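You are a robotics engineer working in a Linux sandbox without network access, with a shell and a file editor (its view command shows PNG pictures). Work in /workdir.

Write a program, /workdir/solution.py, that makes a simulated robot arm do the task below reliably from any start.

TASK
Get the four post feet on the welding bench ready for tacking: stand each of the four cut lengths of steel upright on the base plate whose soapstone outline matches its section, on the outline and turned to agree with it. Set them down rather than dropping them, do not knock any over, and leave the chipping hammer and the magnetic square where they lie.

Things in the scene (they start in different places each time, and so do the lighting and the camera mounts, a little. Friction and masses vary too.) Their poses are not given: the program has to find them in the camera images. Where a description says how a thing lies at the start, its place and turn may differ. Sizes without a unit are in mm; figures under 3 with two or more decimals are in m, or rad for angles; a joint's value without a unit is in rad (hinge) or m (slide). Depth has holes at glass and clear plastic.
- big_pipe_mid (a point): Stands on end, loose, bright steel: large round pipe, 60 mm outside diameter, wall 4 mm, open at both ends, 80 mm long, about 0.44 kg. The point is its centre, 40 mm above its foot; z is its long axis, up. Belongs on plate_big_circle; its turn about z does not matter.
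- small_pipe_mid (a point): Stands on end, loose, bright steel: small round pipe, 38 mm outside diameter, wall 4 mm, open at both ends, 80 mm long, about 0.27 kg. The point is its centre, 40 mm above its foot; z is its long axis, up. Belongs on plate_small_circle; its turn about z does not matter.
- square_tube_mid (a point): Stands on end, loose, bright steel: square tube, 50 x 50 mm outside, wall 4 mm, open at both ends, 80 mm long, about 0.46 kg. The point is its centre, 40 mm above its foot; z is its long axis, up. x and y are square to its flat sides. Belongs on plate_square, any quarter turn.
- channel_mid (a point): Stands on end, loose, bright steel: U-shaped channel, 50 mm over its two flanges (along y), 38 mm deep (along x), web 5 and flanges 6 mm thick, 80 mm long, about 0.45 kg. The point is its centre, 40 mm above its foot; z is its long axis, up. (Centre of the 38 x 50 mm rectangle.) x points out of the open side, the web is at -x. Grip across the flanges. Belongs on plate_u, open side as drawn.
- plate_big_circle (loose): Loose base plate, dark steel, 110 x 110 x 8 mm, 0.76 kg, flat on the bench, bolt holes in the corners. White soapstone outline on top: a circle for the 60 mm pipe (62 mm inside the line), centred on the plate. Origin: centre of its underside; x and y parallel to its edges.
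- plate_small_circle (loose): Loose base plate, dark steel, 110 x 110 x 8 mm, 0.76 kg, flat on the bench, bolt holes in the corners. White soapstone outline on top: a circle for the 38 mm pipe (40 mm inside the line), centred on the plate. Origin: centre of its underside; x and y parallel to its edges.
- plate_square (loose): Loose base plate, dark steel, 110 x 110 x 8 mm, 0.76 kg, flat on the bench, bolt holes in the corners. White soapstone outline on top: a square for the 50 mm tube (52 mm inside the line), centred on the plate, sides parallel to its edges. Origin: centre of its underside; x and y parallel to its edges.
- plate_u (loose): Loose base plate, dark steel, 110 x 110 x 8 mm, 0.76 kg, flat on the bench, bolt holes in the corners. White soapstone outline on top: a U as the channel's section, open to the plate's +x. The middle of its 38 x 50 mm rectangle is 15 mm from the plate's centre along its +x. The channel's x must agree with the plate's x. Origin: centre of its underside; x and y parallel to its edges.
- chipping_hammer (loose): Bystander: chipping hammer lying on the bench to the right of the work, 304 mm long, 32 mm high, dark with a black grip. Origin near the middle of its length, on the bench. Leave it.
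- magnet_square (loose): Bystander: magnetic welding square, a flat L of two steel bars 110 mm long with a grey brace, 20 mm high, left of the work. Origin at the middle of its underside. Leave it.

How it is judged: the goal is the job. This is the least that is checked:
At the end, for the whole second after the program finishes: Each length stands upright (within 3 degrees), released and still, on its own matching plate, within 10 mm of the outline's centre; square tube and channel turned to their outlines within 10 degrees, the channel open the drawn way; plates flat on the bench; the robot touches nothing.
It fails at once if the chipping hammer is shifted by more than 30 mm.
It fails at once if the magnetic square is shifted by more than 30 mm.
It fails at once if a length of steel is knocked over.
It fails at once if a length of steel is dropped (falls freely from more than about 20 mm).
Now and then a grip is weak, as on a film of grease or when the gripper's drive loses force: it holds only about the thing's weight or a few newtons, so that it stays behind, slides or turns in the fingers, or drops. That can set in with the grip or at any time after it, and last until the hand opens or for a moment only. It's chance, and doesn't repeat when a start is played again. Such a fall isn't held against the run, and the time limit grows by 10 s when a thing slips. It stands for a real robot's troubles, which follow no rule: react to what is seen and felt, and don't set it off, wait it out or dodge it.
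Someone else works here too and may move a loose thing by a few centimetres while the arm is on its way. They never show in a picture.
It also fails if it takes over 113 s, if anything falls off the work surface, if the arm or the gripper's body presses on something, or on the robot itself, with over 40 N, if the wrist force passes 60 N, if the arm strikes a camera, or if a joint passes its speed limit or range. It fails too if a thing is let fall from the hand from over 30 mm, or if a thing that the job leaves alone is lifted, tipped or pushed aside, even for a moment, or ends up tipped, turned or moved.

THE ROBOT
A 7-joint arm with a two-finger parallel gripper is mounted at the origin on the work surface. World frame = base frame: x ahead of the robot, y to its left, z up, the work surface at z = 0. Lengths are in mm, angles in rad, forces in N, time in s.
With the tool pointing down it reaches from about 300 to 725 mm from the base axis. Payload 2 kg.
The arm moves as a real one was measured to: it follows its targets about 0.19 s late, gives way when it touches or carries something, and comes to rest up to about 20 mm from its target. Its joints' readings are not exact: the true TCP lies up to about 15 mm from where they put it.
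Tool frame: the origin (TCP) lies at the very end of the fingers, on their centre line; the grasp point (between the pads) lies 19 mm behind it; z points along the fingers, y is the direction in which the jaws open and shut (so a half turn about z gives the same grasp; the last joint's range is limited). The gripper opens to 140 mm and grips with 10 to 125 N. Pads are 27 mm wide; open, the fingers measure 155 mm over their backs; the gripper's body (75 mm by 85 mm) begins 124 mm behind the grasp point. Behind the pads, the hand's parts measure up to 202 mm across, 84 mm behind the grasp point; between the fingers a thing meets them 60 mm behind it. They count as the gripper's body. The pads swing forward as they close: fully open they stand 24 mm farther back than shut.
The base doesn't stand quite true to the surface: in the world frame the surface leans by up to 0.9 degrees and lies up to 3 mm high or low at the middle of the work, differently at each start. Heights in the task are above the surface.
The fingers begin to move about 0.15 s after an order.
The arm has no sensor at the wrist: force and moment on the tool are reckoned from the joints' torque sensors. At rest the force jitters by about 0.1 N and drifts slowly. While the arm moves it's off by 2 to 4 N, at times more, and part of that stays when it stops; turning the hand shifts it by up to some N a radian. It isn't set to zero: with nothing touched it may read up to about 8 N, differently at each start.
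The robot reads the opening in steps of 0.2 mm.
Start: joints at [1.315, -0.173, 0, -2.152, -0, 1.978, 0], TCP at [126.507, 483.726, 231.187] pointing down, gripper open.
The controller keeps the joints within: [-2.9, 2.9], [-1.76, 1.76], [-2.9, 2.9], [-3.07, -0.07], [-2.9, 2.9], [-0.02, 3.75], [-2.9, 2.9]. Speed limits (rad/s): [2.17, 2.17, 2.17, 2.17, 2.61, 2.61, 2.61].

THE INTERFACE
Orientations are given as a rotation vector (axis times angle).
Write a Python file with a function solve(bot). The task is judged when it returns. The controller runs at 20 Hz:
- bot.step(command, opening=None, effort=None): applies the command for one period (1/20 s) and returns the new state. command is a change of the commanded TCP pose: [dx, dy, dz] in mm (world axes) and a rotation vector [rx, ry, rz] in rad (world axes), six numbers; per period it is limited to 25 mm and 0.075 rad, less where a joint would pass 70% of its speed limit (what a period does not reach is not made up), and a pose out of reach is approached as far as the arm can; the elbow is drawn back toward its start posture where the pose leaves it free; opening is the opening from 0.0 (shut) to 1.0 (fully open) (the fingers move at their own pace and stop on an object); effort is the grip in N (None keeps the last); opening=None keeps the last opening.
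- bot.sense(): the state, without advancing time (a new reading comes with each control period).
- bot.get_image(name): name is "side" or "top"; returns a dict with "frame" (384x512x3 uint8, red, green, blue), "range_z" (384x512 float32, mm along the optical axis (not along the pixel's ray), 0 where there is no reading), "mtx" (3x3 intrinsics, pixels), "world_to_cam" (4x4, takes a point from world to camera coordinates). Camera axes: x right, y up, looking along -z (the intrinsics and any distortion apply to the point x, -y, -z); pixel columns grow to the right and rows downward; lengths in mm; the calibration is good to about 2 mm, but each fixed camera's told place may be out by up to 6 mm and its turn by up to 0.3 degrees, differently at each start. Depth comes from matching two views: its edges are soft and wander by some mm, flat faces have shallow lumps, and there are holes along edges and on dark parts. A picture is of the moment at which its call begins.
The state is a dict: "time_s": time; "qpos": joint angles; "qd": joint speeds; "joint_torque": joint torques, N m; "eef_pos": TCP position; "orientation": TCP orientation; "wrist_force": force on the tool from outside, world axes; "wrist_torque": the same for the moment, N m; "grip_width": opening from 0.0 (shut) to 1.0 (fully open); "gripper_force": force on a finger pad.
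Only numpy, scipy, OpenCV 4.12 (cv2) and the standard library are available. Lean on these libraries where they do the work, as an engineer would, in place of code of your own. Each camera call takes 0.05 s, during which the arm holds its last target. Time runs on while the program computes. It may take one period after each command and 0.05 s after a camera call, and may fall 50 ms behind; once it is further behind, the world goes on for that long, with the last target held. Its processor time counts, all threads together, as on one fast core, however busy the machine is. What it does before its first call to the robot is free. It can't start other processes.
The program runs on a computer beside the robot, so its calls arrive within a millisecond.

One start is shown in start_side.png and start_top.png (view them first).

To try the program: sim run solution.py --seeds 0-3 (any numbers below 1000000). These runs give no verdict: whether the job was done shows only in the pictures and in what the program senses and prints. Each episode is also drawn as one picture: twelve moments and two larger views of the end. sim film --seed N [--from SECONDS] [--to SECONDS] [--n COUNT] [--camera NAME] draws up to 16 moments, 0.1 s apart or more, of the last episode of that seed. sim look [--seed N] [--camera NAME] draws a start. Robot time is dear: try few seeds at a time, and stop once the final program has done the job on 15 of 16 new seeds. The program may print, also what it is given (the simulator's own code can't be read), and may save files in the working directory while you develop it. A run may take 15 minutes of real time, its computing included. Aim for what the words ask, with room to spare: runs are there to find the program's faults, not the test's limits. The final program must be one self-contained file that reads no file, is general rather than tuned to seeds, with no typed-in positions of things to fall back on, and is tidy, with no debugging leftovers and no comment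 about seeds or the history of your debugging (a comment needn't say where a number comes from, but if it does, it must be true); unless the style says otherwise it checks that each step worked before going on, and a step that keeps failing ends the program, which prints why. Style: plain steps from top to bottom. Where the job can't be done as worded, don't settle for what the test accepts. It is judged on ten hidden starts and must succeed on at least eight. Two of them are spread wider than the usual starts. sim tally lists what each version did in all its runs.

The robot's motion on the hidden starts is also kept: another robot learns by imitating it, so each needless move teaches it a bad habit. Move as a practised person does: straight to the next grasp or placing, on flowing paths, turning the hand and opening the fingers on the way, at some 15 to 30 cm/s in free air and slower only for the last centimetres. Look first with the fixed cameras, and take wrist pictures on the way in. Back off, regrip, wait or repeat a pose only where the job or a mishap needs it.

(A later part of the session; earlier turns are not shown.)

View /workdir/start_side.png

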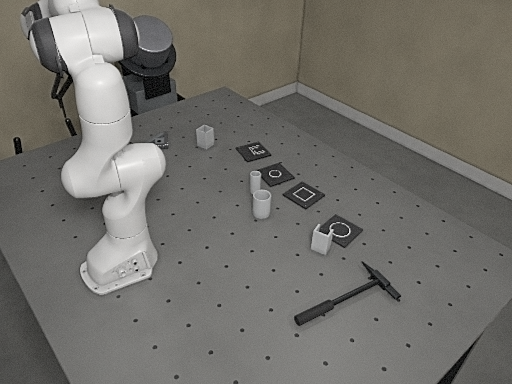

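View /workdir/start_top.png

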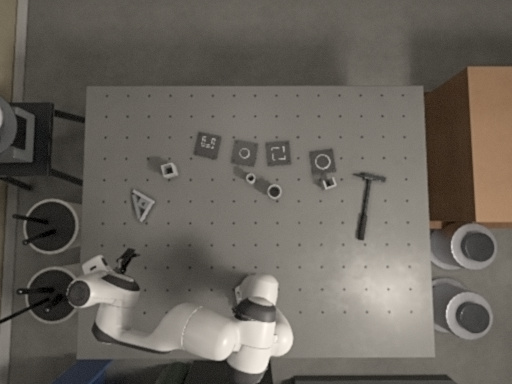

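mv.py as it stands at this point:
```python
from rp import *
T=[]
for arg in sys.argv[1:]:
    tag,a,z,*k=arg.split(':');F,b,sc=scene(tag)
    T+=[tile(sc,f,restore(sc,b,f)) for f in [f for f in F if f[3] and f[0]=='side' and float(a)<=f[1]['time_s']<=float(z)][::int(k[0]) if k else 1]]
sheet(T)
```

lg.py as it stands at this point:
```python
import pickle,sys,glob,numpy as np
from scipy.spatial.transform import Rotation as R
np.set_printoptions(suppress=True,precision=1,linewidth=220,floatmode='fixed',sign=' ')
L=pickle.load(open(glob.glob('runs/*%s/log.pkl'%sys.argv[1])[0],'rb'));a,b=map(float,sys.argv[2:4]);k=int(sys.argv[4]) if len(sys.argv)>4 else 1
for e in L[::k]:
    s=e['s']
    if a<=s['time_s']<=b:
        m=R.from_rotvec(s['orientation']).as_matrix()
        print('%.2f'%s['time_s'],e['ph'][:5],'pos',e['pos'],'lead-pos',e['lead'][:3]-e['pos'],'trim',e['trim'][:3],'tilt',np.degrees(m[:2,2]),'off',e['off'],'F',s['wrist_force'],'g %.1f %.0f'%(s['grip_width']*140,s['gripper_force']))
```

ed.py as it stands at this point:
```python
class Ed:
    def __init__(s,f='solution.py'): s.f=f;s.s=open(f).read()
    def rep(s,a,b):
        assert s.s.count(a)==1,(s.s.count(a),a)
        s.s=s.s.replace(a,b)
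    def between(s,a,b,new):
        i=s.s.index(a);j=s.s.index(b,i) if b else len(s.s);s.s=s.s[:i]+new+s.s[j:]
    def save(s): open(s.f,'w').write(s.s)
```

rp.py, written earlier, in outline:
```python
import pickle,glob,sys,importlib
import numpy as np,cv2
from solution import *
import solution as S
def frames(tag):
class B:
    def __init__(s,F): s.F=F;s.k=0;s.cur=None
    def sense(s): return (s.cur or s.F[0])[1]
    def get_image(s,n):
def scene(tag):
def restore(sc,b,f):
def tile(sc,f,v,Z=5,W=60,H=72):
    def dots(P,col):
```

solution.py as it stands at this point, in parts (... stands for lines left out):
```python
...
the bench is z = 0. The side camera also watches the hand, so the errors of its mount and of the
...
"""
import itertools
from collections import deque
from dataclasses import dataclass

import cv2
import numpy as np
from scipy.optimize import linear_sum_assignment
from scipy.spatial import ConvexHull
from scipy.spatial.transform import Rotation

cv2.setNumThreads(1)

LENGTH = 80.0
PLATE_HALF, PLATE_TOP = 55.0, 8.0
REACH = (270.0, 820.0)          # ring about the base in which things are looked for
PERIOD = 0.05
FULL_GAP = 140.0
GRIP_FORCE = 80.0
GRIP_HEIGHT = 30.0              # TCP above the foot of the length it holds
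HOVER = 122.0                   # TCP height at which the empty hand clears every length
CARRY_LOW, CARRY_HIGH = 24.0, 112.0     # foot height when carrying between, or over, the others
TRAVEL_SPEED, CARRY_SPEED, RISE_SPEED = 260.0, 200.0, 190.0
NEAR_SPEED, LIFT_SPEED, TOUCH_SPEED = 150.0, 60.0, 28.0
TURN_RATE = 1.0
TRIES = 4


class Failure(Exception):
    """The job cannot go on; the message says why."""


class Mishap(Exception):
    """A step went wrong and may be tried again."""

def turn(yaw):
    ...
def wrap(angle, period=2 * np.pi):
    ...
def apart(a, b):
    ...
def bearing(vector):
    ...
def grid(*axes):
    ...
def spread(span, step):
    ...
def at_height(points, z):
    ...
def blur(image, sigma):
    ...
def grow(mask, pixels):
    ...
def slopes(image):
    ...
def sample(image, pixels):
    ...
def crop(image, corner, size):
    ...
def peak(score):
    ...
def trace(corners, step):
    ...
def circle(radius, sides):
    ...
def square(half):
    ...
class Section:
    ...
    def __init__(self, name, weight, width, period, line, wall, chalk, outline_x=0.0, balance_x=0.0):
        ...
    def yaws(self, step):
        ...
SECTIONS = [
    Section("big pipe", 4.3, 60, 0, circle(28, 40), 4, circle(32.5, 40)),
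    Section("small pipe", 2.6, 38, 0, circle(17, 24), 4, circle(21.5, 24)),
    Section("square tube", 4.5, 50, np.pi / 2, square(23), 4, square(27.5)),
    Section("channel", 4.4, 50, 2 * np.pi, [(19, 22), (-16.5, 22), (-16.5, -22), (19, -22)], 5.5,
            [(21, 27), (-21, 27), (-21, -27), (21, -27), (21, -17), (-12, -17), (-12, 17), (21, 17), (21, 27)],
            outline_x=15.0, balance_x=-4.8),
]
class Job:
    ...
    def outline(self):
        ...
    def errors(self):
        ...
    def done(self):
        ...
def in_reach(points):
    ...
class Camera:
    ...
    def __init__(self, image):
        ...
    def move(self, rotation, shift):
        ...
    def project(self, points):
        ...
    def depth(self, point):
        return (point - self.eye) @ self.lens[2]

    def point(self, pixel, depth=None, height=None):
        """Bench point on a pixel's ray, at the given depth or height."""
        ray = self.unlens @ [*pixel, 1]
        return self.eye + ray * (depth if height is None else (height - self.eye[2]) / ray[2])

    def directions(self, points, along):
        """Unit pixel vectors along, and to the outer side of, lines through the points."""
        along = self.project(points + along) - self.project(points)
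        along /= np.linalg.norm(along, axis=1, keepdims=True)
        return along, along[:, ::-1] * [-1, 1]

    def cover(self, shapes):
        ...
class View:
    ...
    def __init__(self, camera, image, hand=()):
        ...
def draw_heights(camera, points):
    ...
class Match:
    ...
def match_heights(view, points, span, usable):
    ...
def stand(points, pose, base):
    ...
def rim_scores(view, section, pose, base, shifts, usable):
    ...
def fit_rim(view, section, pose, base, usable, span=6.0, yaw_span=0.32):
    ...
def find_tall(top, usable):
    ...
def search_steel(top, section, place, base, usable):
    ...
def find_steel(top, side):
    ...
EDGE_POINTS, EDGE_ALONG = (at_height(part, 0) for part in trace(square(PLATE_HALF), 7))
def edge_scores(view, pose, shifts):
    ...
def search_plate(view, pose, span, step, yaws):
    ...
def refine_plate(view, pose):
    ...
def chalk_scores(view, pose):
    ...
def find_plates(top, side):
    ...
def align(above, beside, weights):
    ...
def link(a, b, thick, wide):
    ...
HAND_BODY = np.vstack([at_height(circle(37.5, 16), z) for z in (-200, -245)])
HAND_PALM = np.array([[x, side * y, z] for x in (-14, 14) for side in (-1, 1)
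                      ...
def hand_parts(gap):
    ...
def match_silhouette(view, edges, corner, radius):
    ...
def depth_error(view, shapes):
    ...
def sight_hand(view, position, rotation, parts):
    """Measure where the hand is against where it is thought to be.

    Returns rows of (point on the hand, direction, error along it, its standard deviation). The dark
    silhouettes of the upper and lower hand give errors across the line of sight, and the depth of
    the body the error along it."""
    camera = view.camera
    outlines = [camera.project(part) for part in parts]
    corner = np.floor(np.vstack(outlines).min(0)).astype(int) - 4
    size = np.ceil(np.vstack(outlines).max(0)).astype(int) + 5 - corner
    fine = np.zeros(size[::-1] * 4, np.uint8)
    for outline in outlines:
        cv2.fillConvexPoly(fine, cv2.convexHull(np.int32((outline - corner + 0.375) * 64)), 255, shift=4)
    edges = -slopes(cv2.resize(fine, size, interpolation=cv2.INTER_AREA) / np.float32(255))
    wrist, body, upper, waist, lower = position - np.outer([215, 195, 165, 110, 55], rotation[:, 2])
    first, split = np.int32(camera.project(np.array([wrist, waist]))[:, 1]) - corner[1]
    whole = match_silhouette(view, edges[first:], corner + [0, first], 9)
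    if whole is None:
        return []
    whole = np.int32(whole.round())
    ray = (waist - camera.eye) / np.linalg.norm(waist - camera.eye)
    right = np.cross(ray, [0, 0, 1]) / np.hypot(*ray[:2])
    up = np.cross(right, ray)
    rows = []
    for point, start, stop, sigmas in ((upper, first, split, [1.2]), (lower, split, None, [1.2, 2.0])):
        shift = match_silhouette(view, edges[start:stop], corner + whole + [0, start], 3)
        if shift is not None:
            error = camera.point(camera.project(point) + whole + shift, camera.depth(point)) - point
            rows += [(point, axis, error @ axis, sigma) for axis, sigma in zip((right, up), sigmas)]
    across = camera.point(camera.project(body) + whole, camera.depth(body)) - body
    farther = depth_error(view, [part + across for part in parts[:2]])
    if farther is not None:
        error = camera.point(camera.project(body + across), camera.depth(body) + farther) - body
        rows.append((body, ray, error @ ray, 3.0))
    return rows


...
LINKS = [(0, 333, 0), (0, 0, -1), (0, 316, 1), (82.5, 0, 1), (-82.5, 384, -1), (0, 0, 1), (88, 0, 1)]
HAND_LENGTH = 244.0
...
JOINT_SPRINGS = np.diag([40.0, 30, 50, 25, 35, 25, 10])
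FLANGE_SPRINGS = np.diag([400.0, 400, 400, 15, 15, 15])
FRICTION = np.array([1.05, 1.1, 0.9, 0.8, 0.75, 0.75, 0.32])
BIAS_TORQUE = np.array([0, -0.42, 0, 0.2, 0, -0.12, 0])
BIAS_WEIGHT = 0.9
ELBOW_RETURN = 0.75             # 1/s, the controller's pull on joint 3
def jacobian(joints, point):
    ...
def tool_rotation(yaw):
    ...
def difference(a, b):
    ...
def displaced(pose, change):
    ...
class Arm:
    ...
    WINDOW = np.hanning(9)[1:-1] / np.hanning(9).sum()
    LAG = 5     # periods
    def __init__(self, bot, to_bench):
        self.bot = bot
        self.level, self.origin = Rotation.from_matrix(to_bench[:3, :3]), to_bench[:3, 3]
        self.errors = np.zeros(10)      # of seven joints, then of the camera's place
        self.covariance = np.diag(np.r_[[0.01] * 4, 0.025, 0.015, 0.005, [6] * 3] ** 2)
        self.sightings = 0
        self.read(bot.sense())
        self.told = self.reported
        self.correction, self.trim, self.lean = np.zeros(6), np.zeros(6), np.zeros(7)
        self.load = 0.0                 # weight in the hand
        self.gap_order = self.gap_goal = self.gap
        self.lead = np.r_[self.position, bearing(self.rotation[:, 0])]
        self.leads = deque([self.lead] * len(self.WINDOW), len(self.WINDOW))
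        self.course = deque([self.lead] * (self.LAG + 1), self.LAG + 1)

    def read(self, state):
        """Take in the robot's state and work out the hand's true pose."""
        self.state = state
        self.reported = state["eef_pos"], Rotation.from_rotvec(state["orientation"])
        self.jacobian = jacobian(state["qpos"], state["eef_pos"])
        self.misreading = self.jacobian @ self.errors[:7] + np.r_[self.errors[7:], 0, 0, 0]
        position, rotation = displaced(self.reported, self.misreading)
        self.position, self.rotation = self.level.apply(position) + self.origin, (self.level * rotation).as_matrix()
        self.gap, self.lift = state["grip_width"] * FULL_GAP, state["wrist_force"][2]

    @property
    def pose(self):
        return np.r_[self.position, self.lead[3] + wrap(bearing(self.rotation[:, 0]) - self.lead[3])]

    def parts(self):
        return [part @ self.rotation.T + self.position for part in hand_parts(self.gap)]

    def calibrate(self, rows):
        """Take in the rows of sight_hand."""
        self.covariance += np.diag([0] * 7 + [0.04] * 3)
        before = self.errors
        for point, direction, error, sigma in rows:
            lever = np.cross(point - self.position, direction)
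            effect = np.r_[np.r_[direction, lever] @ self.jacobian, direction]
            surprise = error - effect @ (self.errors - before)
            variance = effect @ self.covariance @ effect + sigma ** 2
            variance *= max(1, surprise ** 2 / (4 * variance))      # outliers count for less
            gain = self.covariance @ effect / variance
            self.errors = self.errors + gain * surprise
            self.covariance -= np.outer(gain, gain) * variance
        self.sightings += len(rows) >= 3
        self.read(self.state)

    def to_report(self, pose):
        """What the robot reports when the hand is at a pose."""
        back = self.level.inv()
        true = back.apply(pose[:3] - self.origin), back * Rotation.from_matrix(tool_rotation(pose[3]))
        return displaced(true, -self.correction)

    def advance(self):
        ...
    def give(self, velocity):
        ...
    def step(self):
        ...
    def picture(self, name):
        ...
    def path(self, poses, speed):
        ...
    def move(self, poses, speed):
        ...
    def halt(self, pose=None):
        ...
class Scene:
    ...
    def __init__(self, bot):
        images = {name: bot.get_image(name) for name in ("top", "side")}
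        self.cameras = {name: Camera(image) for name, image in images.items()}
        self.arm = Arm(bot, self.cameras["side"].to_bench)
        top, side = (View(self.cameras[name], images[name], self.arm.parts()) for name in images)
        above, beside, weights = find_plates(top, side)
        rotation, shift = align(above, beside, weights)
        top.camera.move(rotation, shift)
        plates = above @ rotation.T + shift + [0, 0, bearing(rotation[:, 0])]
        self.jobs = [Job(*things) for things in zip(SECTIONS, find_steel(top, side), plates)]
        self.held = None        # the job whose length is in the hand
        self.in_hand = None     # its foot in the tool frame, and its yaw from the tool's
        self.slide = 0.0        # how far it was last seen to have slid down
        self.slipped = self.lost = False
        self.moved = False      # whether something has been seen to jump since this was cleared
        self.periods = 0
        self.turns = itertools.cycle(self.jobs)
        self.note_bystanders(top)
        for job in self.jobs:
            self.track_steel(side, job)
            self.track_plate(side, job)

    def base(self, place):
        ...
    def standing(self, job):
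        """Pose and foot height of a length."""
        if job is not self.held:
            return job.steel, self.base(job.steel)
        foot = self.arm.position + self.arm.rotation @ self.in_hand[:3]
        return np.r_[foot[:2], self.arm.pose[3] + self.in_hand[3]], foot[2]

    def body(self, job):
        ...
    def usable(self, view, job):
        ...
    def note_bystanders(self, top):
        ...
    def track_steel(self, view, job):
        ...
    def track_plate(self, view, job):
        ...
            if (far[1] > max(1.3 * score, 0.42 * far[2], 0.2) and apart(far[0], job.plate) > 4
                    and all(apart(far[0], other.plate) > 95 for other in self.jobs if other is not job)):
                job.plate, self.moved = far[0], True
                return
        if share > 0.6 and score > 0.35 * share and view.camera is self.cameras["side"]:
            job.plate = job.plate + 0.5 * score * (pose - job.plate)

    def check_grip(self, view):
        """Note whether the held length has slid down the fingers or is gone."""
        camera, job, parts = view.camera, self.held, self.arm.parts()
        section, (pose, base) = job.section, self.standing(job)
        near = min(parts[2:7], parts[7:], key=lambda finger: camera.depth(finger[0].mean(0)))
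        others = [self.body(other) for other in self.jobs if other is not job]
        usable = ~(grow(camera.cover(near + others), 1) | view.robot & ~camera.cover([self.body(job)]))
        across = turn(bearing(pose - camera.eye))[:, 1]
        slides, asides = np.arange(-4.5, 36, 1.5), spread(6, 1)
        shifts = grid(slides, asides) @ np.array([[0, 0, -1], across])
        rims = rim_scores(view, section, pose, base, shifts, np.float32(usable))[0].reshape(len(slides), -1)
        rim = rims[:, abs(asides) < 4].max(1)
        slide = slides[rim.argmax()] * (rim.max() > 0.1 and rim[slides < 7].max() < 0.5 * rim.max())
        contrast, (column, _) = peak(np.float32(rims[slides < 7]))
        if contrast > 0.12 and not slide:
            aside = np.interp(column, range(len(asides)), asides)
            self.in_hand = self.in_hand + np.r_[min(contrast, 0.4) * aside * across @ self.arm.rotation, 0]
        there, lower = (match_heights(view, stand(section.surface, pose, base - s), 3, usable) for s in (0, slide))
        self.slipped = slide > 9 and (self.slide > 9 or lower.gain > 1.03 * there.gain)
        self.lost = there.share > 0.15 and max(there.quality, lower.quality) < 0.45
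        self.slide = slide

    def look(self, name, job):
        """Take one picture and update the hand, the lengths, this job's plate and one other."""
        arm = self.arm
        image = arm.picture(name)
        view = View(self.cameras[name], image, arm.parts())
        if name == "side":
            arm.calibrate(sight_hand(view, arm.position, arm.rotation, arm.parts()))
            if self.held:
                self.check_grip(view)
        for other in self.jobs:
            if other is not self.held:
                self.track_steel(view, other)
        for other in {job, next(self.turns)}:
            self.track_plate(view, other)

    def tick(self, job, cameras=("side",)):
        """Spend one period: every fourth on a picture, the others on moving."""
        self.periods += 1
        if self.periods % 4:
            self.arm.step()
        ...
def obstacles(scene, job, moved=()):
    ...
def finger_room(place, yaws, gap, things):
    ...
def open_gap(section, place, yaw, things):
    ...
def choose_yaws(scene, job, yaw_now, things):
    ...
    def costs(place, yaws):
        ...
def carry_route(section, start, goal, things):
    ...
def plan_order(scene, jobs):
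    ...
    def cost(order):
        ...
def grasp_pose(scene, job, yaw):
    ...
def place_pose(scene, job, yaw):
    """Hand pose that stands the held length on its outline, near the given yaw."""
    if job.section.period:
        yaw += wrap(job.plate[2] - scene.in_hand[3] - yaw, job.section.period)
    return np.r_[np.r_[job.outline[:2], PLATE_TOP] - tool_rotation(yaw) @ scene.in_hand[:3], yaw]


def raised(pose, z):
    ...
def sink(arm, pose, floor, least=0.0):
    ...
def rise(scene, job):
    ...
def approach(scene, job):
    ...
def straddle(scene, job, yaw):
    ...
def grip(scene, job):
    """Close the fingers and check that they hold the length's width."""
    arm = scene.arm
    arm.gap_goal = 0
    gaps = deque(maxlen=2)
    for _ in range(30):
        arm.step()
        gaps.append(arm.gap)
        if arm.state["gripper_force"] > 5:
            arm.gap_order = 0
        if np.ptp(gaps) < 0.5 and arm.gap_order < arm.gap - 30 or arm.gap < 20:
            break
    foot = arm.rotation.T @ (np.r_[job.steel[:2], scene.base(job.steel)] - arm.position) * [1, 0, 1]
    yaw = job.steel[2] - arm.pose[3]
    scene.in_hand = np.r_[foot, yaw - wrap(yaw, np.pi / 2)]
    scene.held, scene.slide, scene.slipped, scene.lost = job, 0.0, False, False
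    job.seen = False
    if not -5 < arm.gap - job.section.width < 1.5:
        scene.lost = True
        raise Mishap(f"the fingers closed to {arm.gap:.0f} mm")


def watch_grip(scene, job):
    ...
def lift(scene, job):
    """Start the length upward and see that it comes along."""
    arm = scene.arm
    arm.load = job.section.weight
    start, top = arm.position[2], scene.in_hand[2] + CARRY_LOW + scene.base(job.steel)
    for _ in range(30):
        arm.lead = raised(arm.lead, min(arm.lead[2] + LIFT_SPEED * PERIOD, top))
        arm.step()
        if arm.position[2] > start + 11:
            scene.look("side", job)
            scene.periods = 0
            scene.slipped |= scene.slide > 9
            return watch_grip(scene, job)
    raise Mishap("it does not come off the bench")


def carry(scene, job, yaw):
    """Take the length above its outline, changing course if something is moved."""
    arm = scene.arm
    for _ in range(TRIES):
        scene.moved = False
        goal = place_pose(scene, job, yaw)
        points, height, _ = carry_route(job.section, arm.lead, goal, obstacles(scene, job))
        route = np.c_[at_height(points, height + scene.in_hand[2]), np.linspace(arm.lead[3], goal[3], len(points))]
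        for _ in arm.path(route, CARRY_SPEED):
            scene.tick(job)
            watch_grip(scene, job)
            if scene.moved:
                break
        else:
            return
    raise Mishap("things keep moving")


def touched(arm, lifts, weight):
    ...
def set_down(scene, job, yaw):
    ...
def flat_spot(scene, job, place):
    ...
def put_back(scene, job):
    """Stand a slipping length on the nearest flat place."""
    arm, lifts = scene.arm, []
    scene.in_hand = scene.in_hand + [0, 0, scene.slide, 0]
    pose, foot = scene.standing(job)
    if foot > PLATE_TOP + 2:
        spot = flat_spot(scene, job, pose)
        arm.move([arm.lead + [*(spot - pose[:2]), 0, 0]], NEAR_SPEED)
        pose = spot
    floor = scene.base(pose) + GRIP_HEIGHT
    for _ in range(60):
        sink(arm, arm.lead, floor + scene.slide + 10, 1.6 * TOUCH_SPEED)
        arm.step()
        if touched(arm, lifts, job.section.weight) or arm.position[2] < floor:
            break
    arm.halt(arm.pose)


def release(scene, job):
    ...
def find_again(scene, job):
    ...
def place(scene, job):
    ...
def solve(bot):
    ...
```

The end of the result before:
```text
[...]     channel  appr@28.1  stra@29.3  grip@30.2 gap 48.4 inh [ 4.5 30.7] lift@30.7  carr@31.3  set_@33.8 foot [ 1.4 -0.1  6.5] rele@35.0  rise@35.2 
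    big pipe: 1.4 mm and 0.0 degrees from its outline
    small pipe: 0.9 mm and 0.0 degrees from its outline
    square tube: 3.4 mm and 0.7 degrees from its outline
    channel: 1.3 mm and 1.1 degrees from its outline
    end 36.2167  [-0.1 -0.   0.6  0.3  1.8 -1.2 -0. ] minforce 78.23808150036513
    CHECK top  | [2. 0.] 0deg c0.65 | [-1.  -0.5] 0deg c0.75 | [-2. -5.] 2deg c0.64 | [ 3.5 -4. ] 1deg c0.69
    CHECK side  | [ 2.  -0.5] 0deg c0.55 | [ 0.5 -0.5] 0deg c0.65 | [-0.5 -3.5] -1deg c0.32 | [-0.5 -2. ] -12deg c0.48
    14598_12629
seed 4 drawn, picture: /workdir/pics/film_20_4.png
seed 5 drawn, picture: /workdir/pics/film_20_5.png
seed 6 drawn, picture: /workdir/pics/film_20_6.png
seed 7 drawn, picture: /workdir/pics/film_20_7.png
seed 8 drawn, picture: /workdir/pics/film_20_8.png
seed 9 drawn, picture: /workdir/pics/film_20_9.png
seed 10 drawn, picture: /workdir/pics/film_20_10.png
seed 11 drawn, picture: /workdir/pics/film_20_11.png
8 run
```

```bash
cd /workdir; python3 mv.py 23589:2.9:8.2:2 10883:2.5:8.2:2 12629:3:10.6:3; cp a.png b.png; python3 mv.py 23585:6.2:8.2 23592:20.4:23.7 10883:16.6:23:3; python3 lg.py 23592 21.3 23
```

View /workdir/b.png

View /workdir/a.png

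```text
21.31 lift pos [554.8 -68.7  33.4] lead-pos [ 0.3  1.2 -0.4] trim [-1.5 -1.7  0.2] tilt [ 0.9 -1.0] off [-6.5  8.6  3.9] F [-0.7  3.9  3.2] g 48.8 79
21.36 lift pos [554.8 -68.7  33.4] lead-pos [ 0.3  1.2  2.6] trim [-1.5 -1.6  0.1] tilt [ 0.9 -1.0] off [-6.5  8.6  3.9] F [-0.7  3.9  3.3] g 48.8 79
21.41 lift pos [554.8 -68.7  33.5] lead-pos [ 0.3  1.2  5.5] trim [-1.5 -1.6 -0.0] tilt [ 0.9 -1.0] off [-6.5  8.6  3.9] F [-0.8  3.9  1.0] g 48.8 79
21.46 lift pos [554.9 -68.7  33.5] lead-pos [ 0.2  1.2  8.5] trim [-1.5 -1.5 -0.1] tilt [ 0.9 -1.0] off [-6.5  8.6  3.9] F [-0.7  3.9 -0.2] g 48.8 79
21.51 lift pos [554.9 -68.7  33.6] lead-pos [  0.2   1.2  11.4] trim [-1.5 -1.5 -0.2] tilt [ 0.9 -1.0] off [-6.5  8.6  3.9] F [-0.4  3.9 -1.9] g 48.8 79
21.56 lift pos [554.9 -68.7  33.6] lead-pos [  0.2   1.2  14.4] trim [-1.5 -1.5 -0.3] tilt [ 0.9 -1.0] off [-6.5  8.6  3.9] F [-0.6  3.7 -3.6] g 48.8 79
21.61 lift pos [554.9 -68.7  33.7] lead-pos [  0.2   1.2  17.3] trim [-1.5 -1.4 -0.3] tilt [ 0.9 -1.0] off [-6.5  8.6  3.9] F [-0.6  3.6 -4.8] g 48.8 79
21.66 lift pos [554.7 -68.7  33.9] lead-pos [  0.4   1.2  20.1] trim [-1.5 -1.4 -0.4] tilt [ 0.9 -1.0] off [-6.5  8.6  3.9] F [-0.3  3.7 -5.0] g 48.8 79
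21.71 lift pos [554.2 -68.7  34.5] lead-pos [  0.9   1.2  22.5] trim [-1.4 -1.3 -0.4] tilt [ 0.8 -1.0] off [-6.5  8.6  3.9] F [-0.6  3.6 -5.2] g 48.8 79
21.76 lift pos [553.7 -68.6  35.9] lead-pos [  1.4   1.1  21.6] trim [-1.4 -1.3 -0.3] tilt [ 0.8 -1.0] off [-6.5  8.6  3.9] F [-0.9  3.4 -5.1] g 48.8 79
21.81 lift pos [553.3 -68.6  38.0] lead-pos [  1.8   1.1  19.4] trim [-1.4 -1.3 -0.3] tilt [ 0.7 -1.0] off [-6.5  8.6  3.9] F [-0.9  3.7 -5.6] g 48.8 79
21.86 lift pos [553.2 -68.7  40.9] lead-pos [  1.9   1.1  16.5] trim [-1.3 -1.2 -0.2] tilt [ 0.7 -1.0] off [-6.5  8.7  3.9] F [-0.6  4.2 -5.8] g 48.8 79
21.91 lift pos [553.4 -68.7  44.3] lead-pos [  1.6   1.2  13.1] trim [-1.2 -1.2 -0.0] tilt [ 0.7 -1.0] off [-6.5  8.7  3.9] F [-0.8  4.4 -5.1] g 48.8 79
21.96 lift pos [553.9 -68.8  48.0] lead-pos [ 1.2  1.3  9.4] trim [-1.2 -1.1  0.1] tilt [ 0.8 -1.0] off [-6.5  8.8  3.9] F [-0.9  4.5 -5.1] g 48.8 79
22.06 put_b pos [554.9 -69.1  54.6] lead-pos [ 0.2  1.5 -1.4] trim [-1.1 -1.1  0.2] tilt [ 0.9 -1.1] off [-6.3  8.8  3.8] F [-1.0  4.9 -4.6] g 48.8 79
22.11 put_b pos [555.1 -69.1  57.0] lead-pos [ 0.0  1.6 -6.0] trim [-1.1 -1.0  0.2] tilt [ 1.0 -1.1] off [-6.3  8.8  3.8] F [-1.6  5.6 -4.1] g 48.8 79
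22.16 put_b pos [555.4 -69.1  58.4] lead-pos [-0.3  1.6 -9.7] trim [-1.1 -1.0  0.2] tilt [ 1.1 -1.1] off [-6.3  8.8  3.8] F [-1.9  5.2 -3.5] g 48.8 79
22.21 put_b pos [555.5 -69.2  58.6] lead-pos [ -0.4   1.6 -12.2] trim [-1.1 -0.9  0.1] tilt [ 1.1 -1.1] off [-6.3  8.8  3.8] F [-1.2  5.3 -4.3] g 48.8 79
22.26 put_b pos [555.1 -69.1  58.0] lead-pos [ -0.0   1.6 -13.8] trim [-1.2 -0.9  0.0] tilt [ 1.1 -1.1] off [-6.3  8.8  3.8] F [-1.2  5.2 -4.1] g 48.8 79
22.31 put_b pos [554.5 -69.0  57.0] lead-pos [  0.6   1.5 -15.0] trim [-1.1 -0.8 -0.0] tilt [ 1.0 -1.1] off [-6.3  8.8  3.8] F [-1.5  5.3 -4.0] g 48.8 79
22.36 put_b pos [553.7 -68.9  55.4] lead-pos [  1.4   1.4 -15.7] trim [-1.1 -0.7 -0.1] tilt [ 0.8 -1.1] off [-6.3  8.8  3.8] F [-1.6  5.2 -3.7] g 48.8 79
22.41 put_b pos [553.3 -68.8  53.4] lead-pos [  1.8   1.3 -15.9] trim [-1.1 -0.7 -0.1] tilt [ 0.8 -1.0] off [-6.3  8.8  3.8] F [-2.0  4.9 -4.0] g 48.8 79
22.46 put_b pos [553.2 -68.8  51.1] lead-pos [  1.9   1.2 -15.8] trim [-1.0 -0.7 -0.1] tilt [ 0.8 -1.0] off [-6.3  8.8  3.8] F [-1.8  5.0 -4.3] g 48.8 79
22.51 put_b pos [553.2 -68.7  48.5] lead-pos [  1.9   1.2 -15.5] trim [-0.9 -0.6 -0.1] tilt [ 0.8 -1.0] off [-6.3  8.8  3.8] F [-2.1  4.8 -4.5] g 48.8 79
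22.56 put_b pos [553.4 -68.7  45.8] lead-pos [  1.7   1.2 -15.0] trim [-0.9 -0.6 -0.1] tilt [ 0.8 -1.0] off [-6.3  8.7  3.8] F [-2.4  4.8 -4.7] g 48.8 79
22.61 put_b pos [553.6 -68.7  43.2] lead-pos [  1.5   1.2 -14.6] trim [-0.8 -0.5 -0.1] tilt [ 0.8 -1.0] off [-6.3  8.7  3.8] F [-2.1  5.0 -5.3] g 48.8 79
22.66 put_b pos [553.7 -68.7  40.7] lead-pos [  1.4   1.2 -14.4] trim [-0.8 -0.5 -0.1] tilt [ 0.8 -1.0] off [-6.3  8.7  3.8] F [-1.9  5.3 -6.0] g 48.8 79
22.71 put_b pos [553.8 -68.7  38.3] lead-pos [  1.3   1.2 -14.2] trim [-0.7 -0.4 -0.1] tilt [ 0.8 -1.0] off [-6.3  8.6  3.9] F [-1.8  5.5 -5.7] g 48.8 79
22.76 put_b pos [554.0 -68.7  36.0] lead-pos [  1.1   1.1 -14.1] trim [-0.7 -0.4 -0.0] tilt [ 0.8 -1.0] off [-6.4  8.6  3.9] F [-1.6  5.5 -5.7] g 48.8 79
22.81 put_b pos [554.1 -68.7  33.8] lead-pos [  1.0   1.1 -14.2] trim [-0.6 -0.4  0.0] tilt [ 0.8 -1.0] off [-6.4  8.6  3.9] F [-1.5  5.7 -5.0] g 48.8 79
22.86 put_b pos [555.1 -68.7  33.5] lead-pos [  0.0   1.2 -16.2] trim [-0.6 -0.3  0.0] tilt [ 1.0 -1.0] off [-6.4  8.5  3.9] F [-2.4  6.0  1.4] g 48.8 80
22.91 relea pos [555.4 -68.7  33.5] lead-pos [-0.4 -0.0 -0.0] trim [-0.6 -0.3  0.0] tilt [ 1.0 -1.0] off [-6.4  8.5  3.9] F [-2.8  5.7  1.0] g 48.8 79
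22.96 relea pos [555.4 -68.7  33.5] lead-pos [-0.4 -0.0  0.0] trim [-0.6 -0.3  0.0] tilt [ 1.0 -1.0] off [-6.4  8.5  3.8] F [-2.7  5.5  1.1] g 48.8 79
```

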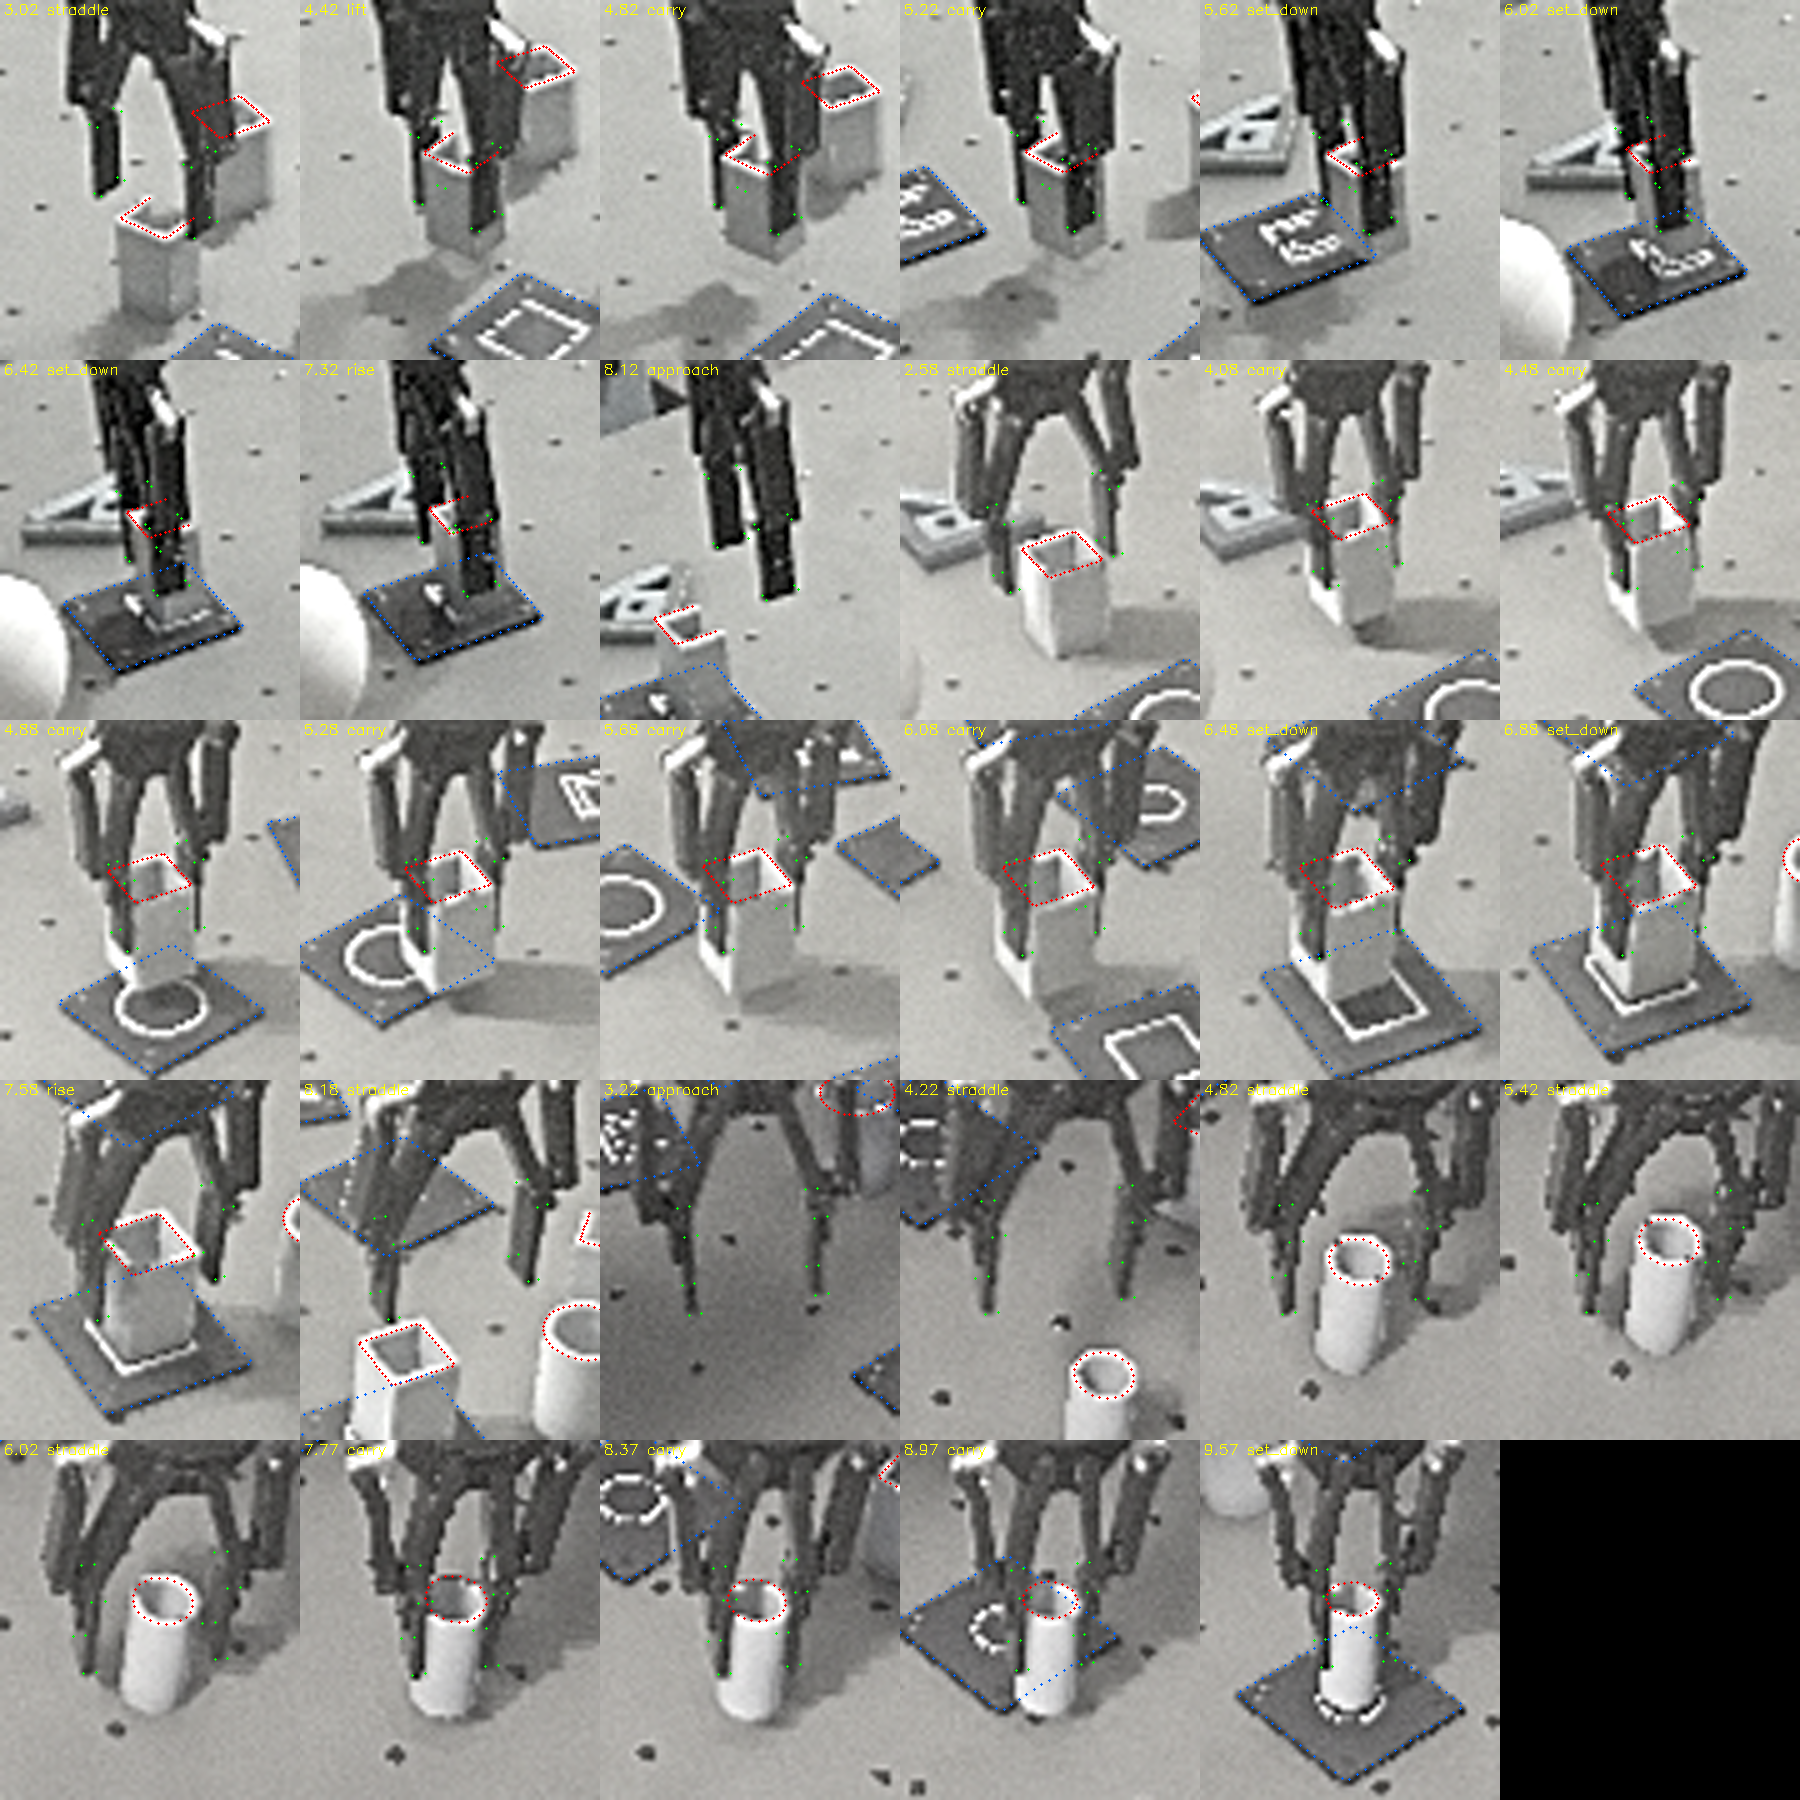

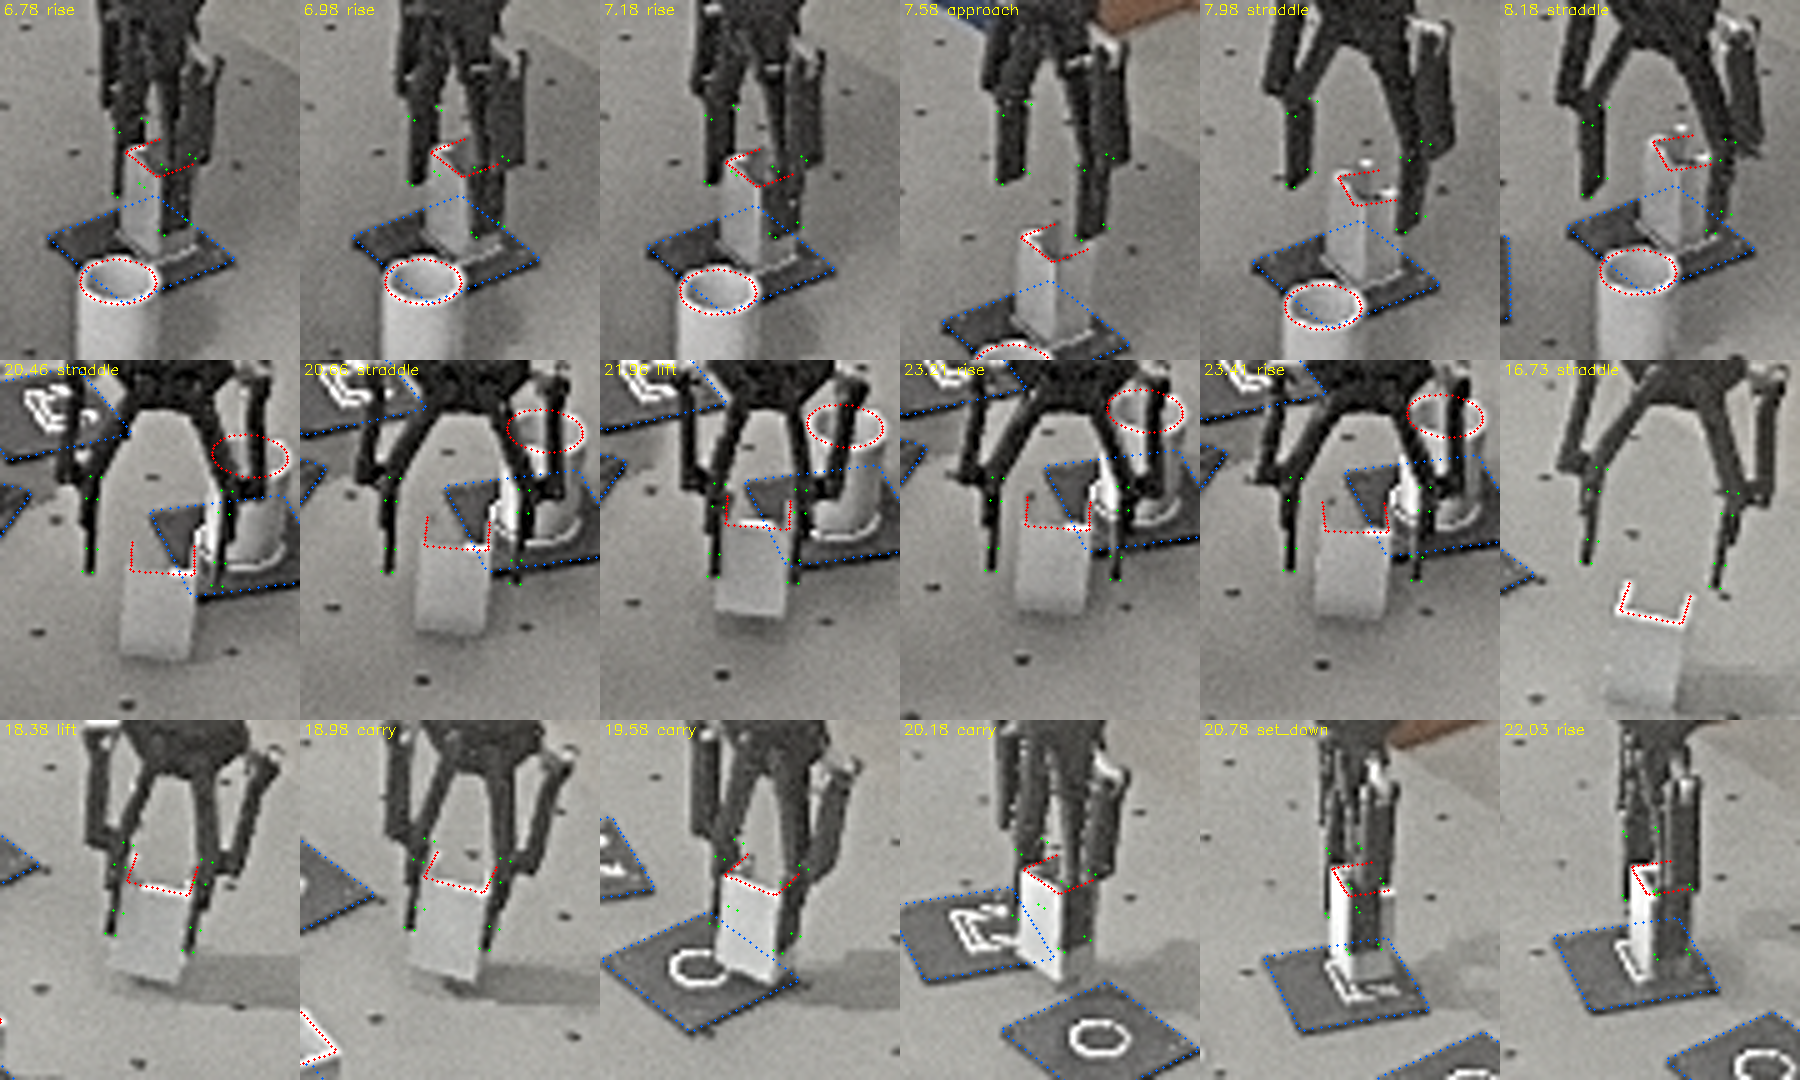

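```bash
cd /workdir; cp solution.py old2.py; python3 - <<'E'
from ed import Ed
e=Ed()
e.rep('''        self.errors = np.zeros(10)      # of seven joints, then of the camera's place
        self.covariance = np.diag(np.r_[[0.01] * 4, 0.025, 0.015, 0.005, [6] * 3] ** 2)
''','''        # Errors of the seven joints and the camera's place, then the held length's foot in the tool frame.
        self.unknowns = np.zeros(13)
        self.covariance = np.diag(np.r_[T["q"], [6] * 6] ** 2)
''')
e.rep("self.jacobian @ self.errors[:7] + np.r_[self.errors[7:], 0, 0, 0]","self.jacobian @ self.unknowns[:7] + np.r_[self.unknowns[7:10], 0, 0, 0]")
e.between("    def calibrate(","    def to_report",'''    @property
    def foot(self):
        """The held length's foot in the tool frame."""
        return self.unknowns[10:]

    def calibrate(self, rows, held=False):
        """Take in rows of (point, direction, error, deviation) on the hand or on the held length."""
        self.covariance += np.diag([0] * 7 + [T["pn"]] * 3 + [T["hn"]] * 3)
        before = self.unknowns
        for point, direction, error, sigma in rows:
            lever = np.cross(point - self.position, direction)
            effect = np.r_[np.r_[direction, lever] @ self.jacobian, direction, held * direction @ self.rotation]
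            surprise = error - effect @ (self.unknowns - before)
            variance = effect @ self.covariance @ effect + sigma ** 2
            variance *= max(1, surprise ** 2 / (4 * variance))      # outliers count for less
            gain = self.covariance @ effect / variance
            self.unknowns = self.unknowns + gain * surprise
            self.covariance -= np.outer(gain, gain) * variance
        self.sightings += len(rows) >= 3
        self.read(self.state)

    def take(self, foot):
        """Note that the fingers have closed on a length that stood at foot, centring it between them."""
        self.unknowns = np.r_[self.unknowns[:10], (foot - self.position) @ self.rotation * [1, 0, 1]]
        self.covariance = block_diag(self.covariance[:10, :10], np.diag([100, T["cy"], 100]))
        self.calibrate([(foot, self.rotation[:, 0], 0, 1.5), (foot, self.rotation[:, 2], 0, 0.7)], held=True)

''')
e.rep("from scipy.optimize","from scipy.linalg import block_diag\nfrom scipy.optimize")
e.rep("class Failure(","T = dict(q=np.r_[[0.01] * 4, 0.025, 0.015, 0.005], pn=0.02, hn=0.02, cy=1.5, body=3, lat=1.5, up=2, rng=2.5, bias=1.5, low=2, bb=0)\n\n\nclass Failure(")
e.rep("[1.2, 2.0]",'[1.2, T["low"]]');e.rep("error @ ray, 3.0",'error @ ray - T["bb"], T["body"]')
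e.rep('''    ray = (waist - camera.eye) / np.linalg.norm(waist - camera.eye)
    right = np.cross(ray, [0, 0, 1]) / np.hypot(*ray[:2])
    up = np.cross(right, ray)
''','''    right, up, ray = camera.axes(waist)
''')
e.rep("    def directions(",'''    def axes(self, point):
        """Unit vectors to the right, up and away, as the camera sees a point."""
        ray = (point - self.eye) / np.linalg.norm(point - self.eye)
        right = np.cross(ray, [0, 0, 1]) / np.hypot(*ray[:2])
        return right, np.cross(right, ray), ray

    def directions(''')
e.between("    def check_grip(","    def look",'''    def check_grip(self, view):
        """Measure the held length, and note whether it has slid down the fingers or is gone."""
        camera, job, parts = view.camera, self.held, self.arm.parts()
        section, (pose, base) = job.section, self.standing(job)
        near = min(parts[2:7], parts[7:], key=lambda finger: camera.depth(finger[0].mean(0)))
        others = [self.body(other) for other in self.jobs if other is not job]
        covered = camera.cover([self.body(job)])
        usable = ~(grow(camera.cover(near + others), 1) | view.robot & ~covered)
        top = np.r_[pose[:2], base + LENGTH]
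        right, up, ray = camera.axes(top)

        slides, asides = np.arange(-6, np.clip(base + 5, 10, 36), 1.5), spread(6, 1)
        shifts = grid(slides, asides) @ np.array([[0, 0, -1], right])
        rims = rim_scores(view, section, pose, base, shifts, np.float32(usable))[0].reshape(len(slides), -1)
        rim = rims[:, abs(asides) < 4].max(1)
        slide = slides[rim.argmax()] * (rim.max() > 0.12 and rim[slides < 7].max() < 0.5 * rim.max())
        there, lower = (match_heights(view, stand(section.surface, pose, base - s), 3, usable) for s in (0, slide))
        self.slipped = slide > 9 and (self.slide > 9 or lower.gain > 1.02 * there.gain)
        self.lost = there.share > 0.15 and max(there.quality, lower.quality) < 0.45
        self.slide = slide
        self.debug = there.quality, there.share, lower.gain / there.gain, rim.max()
        if slide or self.lost:
            return

        rows = []
        contrast, (col, row) = peak(np.float32(rims[slides < 7]))
        if contrast > 0.15:
            doubt = max(1, 0.35 / contrast)
            rows += [(top, right, asides[0] + col, T["lat"] * doubt), (top, up, -(slides[0] + 1.5 * row) * up[2], T["up"] * doubt)]
        model, corner = draw_heights(camera, stand(section.surface, pose, base))
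        inside = crop(np.uint8(~grow(~covered, 2) & usable & view.valid), corner, model.shape[::-1]) > 0
        if inside.sum() > 25:
            higher = np.median((crop(view.height, corner, model.shape[::-1]) - model)[inside])
            rows.append((top - [0, 0, 30], ray, higher / ray[2] - T["bias"], T["rng"] * max(1, np.sqrt(100 / inside.sum()))))
        self.arm.calibrate(rows, held=True)

''')
e.rep("        self.in_hand = None     # its foot in the tool frame, and its yaw from the tool's\n","        self.held_yaw = 0.0     # its yaw from the tool's\n")
e.s=e.s.replace("self.in_hand[:3]","self.arm.foot").replace("self.in_hand[3]","self.held_yaw").replace("scene.in_hand[3]","scene.held_yaw").replace("scene.in_hand[:3]","scene.arm.foot").replace("scene.in_hand[2]","arm.foot[2]")
e.rep('''    foot = arm.rotation.T @ (np.r_[job.steel[:2], scene.base(job.steel)] - arm.position) * [1, 0, 1]
''','''    arm.take(np.r_[job.steel[:2], scene.base(job.steel)])
''')
e.rep("scene.in_hand = np.r_[foot, yaw - wrap(yaw, np.pi / 2)]","scene.held_yaw = yaw - wrap(yaw, np.pi / 2)")
e.rep("scene.in_hand = scene.in_hand + [0, 0, scene.slide, 0]","arm.foot[2] += scene.slide")
e.rep("            scene.slipped |= scene.slide > 9\n","")
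e.save()
E
cat > kf.py <<'E'
from rp import *
import os
from multiprocessing import Pool
def run(a):
    tag,t=a;S.T.update(t)
    F,b,sc=scene(tag);a=sc.arm;L=pickle.load(open('runs/%s/log.pkl'%tag,'rb'))
    ev=[(e['s'],e['ph']) for e,n in zip(L,L[1:]) if e['ph']!=n['ph'] and e['ph'] in('grip','set_down')];out=[];dbg=[];pend=[]
    for f in F:
        if not f[3] or f[0]!='side': continue
        n,s,im,x=f
        while ev and ev[0][0]['time_s']<=s['time_s']:
            st,ph=ev.pop(0);a.read(st)
            if ph=='grip':
                if x['held'] is None: continue
                j=sc.jobs[x['held']];a.take(np.r_[j.steel[:2],sc.base(j.steel)]);sc.held_yaw=x['in_hand'][3];pend=[p for p in pend if p[0] is not j];sc.slide=0
            else: p=(j,a.position+a.rotation@a.foot,[],bearing(a.rotation[:,0])+sc.held_yaw);out.append(p);pend.append(p)
        a.read(s);a.lead[3]=bearing(a.rotation[:,0])
        for jj,(p,q) in zip(sc.jobs,x['jobs']): jj.steel,jj.plate=p.copy(),q.copy()
        sc.held=None if x['held'] is None else sc.jobs[x['held']]
        v=View(sc.cameras[n],im,a.parts())
        if x['ph']!='check': a.calibrate(sight_hand(v,a.position,a.rotation,a.parts()))
        if sc.held:
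            sc.check_grip(v)
            if sc.slide or sc.lost: dbg.append((tag,round(s['time_s'],1),sc.slide,sc.slipped,sc.lost,np.round(sc.debug,2)))
        for jj,foot,tr,yaw in pend:
            if len(tr)<6 or x['ph']=='check':
                q,c,sh=fit_rim(v,jj.section,np.r_[foot[:2],yaw],8,~grow(~sc.usable(v,jj),1),9,.16)
                if c>.5 and sh>.85: tr.append(q)
    R=[]
    for j,foot,tr,yaw in out:
        if not tr: continue
        r,u,ray=sc.cameras['side'].axes(foot);d=np.median(tr,0)[:2]-foot[:2]
        R.append([d@r[:2],d@[-r[1],r[0]],foot[2]-8,SECTIONS.index(j.section),foot[1]])
    return R,dbg
if __name__=='__main__':
    tags=sorted(os.listdir('runs'));base=dict(S.T)
    with Pool(4) as P:
      for i,v in enumerate(eval(sys.argv[1])):
        o=P.map(run,[(t,{**base,**v}) for t in tags]);R=np.vstack([x[0] for x in o])
        print(v,len(R),'mean',R[:,:3].mean(0),'std',R[:,:3].std(0),'worst',np.sort(np.hypot(*R[:,:2].T))[-4:],flush=True)
        if i==0:
            for x in o:
                for d in x[1]: print(*d)
            for k in range(4): print(SECTIONS[k].name,R[R[:,3]==k][:,:3].mean(0),R[R[:,3]==k][:,:3].std(0))
            print('slope y',np.polyfit(R[:,4]/300,R[:,:3],1)[0])
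E
time OMP_NUM_THREADS=1 python3 kf.py "[{},dict(rng=99,up=99),dict(rng=1.5),dict(body=6),dict(up=99),dict(pn=.1),dict(hn=.15)]"
```

```text
{} 50 mean [ 0.49 -0.67 -0.89] std [1.35 1.52 1.05] worst [3.64 4.12 5.41 5.52]
14215_28138 18.7 18.0 False False [0.91 0.42 0.81 0.24]
14564_10218 26.1 21.0 False False [1.1  0.71 0.73 0.15]
big pipe [ 0.02 -0.95 -0.9 ] [1.1  1.18 0.88]
small pipe [ 0.22 -0.26 -0.62] [0.81 1.26 0.87]
square tube [-0.06  0.08 -1.09] [0.75 1.26 1.05]
channel [ 1.74 -1.54 -0.91] [1.62 1.72 1.26]
slope y [ 0.27 -1.19 -0.49]
{'rng': 99, 'up': 99} 50 mean [ 0.51 -0.36  0.04] std [1.28 2.04 0.97] worst [4.1  4.92 5.59 6.52]
{'rng': 1.5} 50 mean [ 0.5  -0.73 -0.92] std [1.29 1.63 1.1 ] worst [3.61 4.72 4.74 5.52]
{'body': 6} 50 mean [ 0.54 -0.72 -0.91] std [1.3  1.49 1.06] worst [3.64 4.12 4.85 5.02]
{'up': 99} 50 mean [ 0.52 -1.12 -0.1 ] std [1.28 1.82 1.  ] worst [4.27 4.72 6.08 6.5 ]
{'pn': 0.1} 50 mean [ 0.47 -0.63 -0.94] std [1.31 1.56 1.14] worst [4.03 4.19 4.8  5.52]
{'hn': 0.15} 50 mean [ 0.54 -0.67 -1.26] std [1.31 1.69 1.44] worst [4.47 4.74 5.02 5.41]

real	0m39.707s
user	2m16.773s
sys	0m4.442s
```

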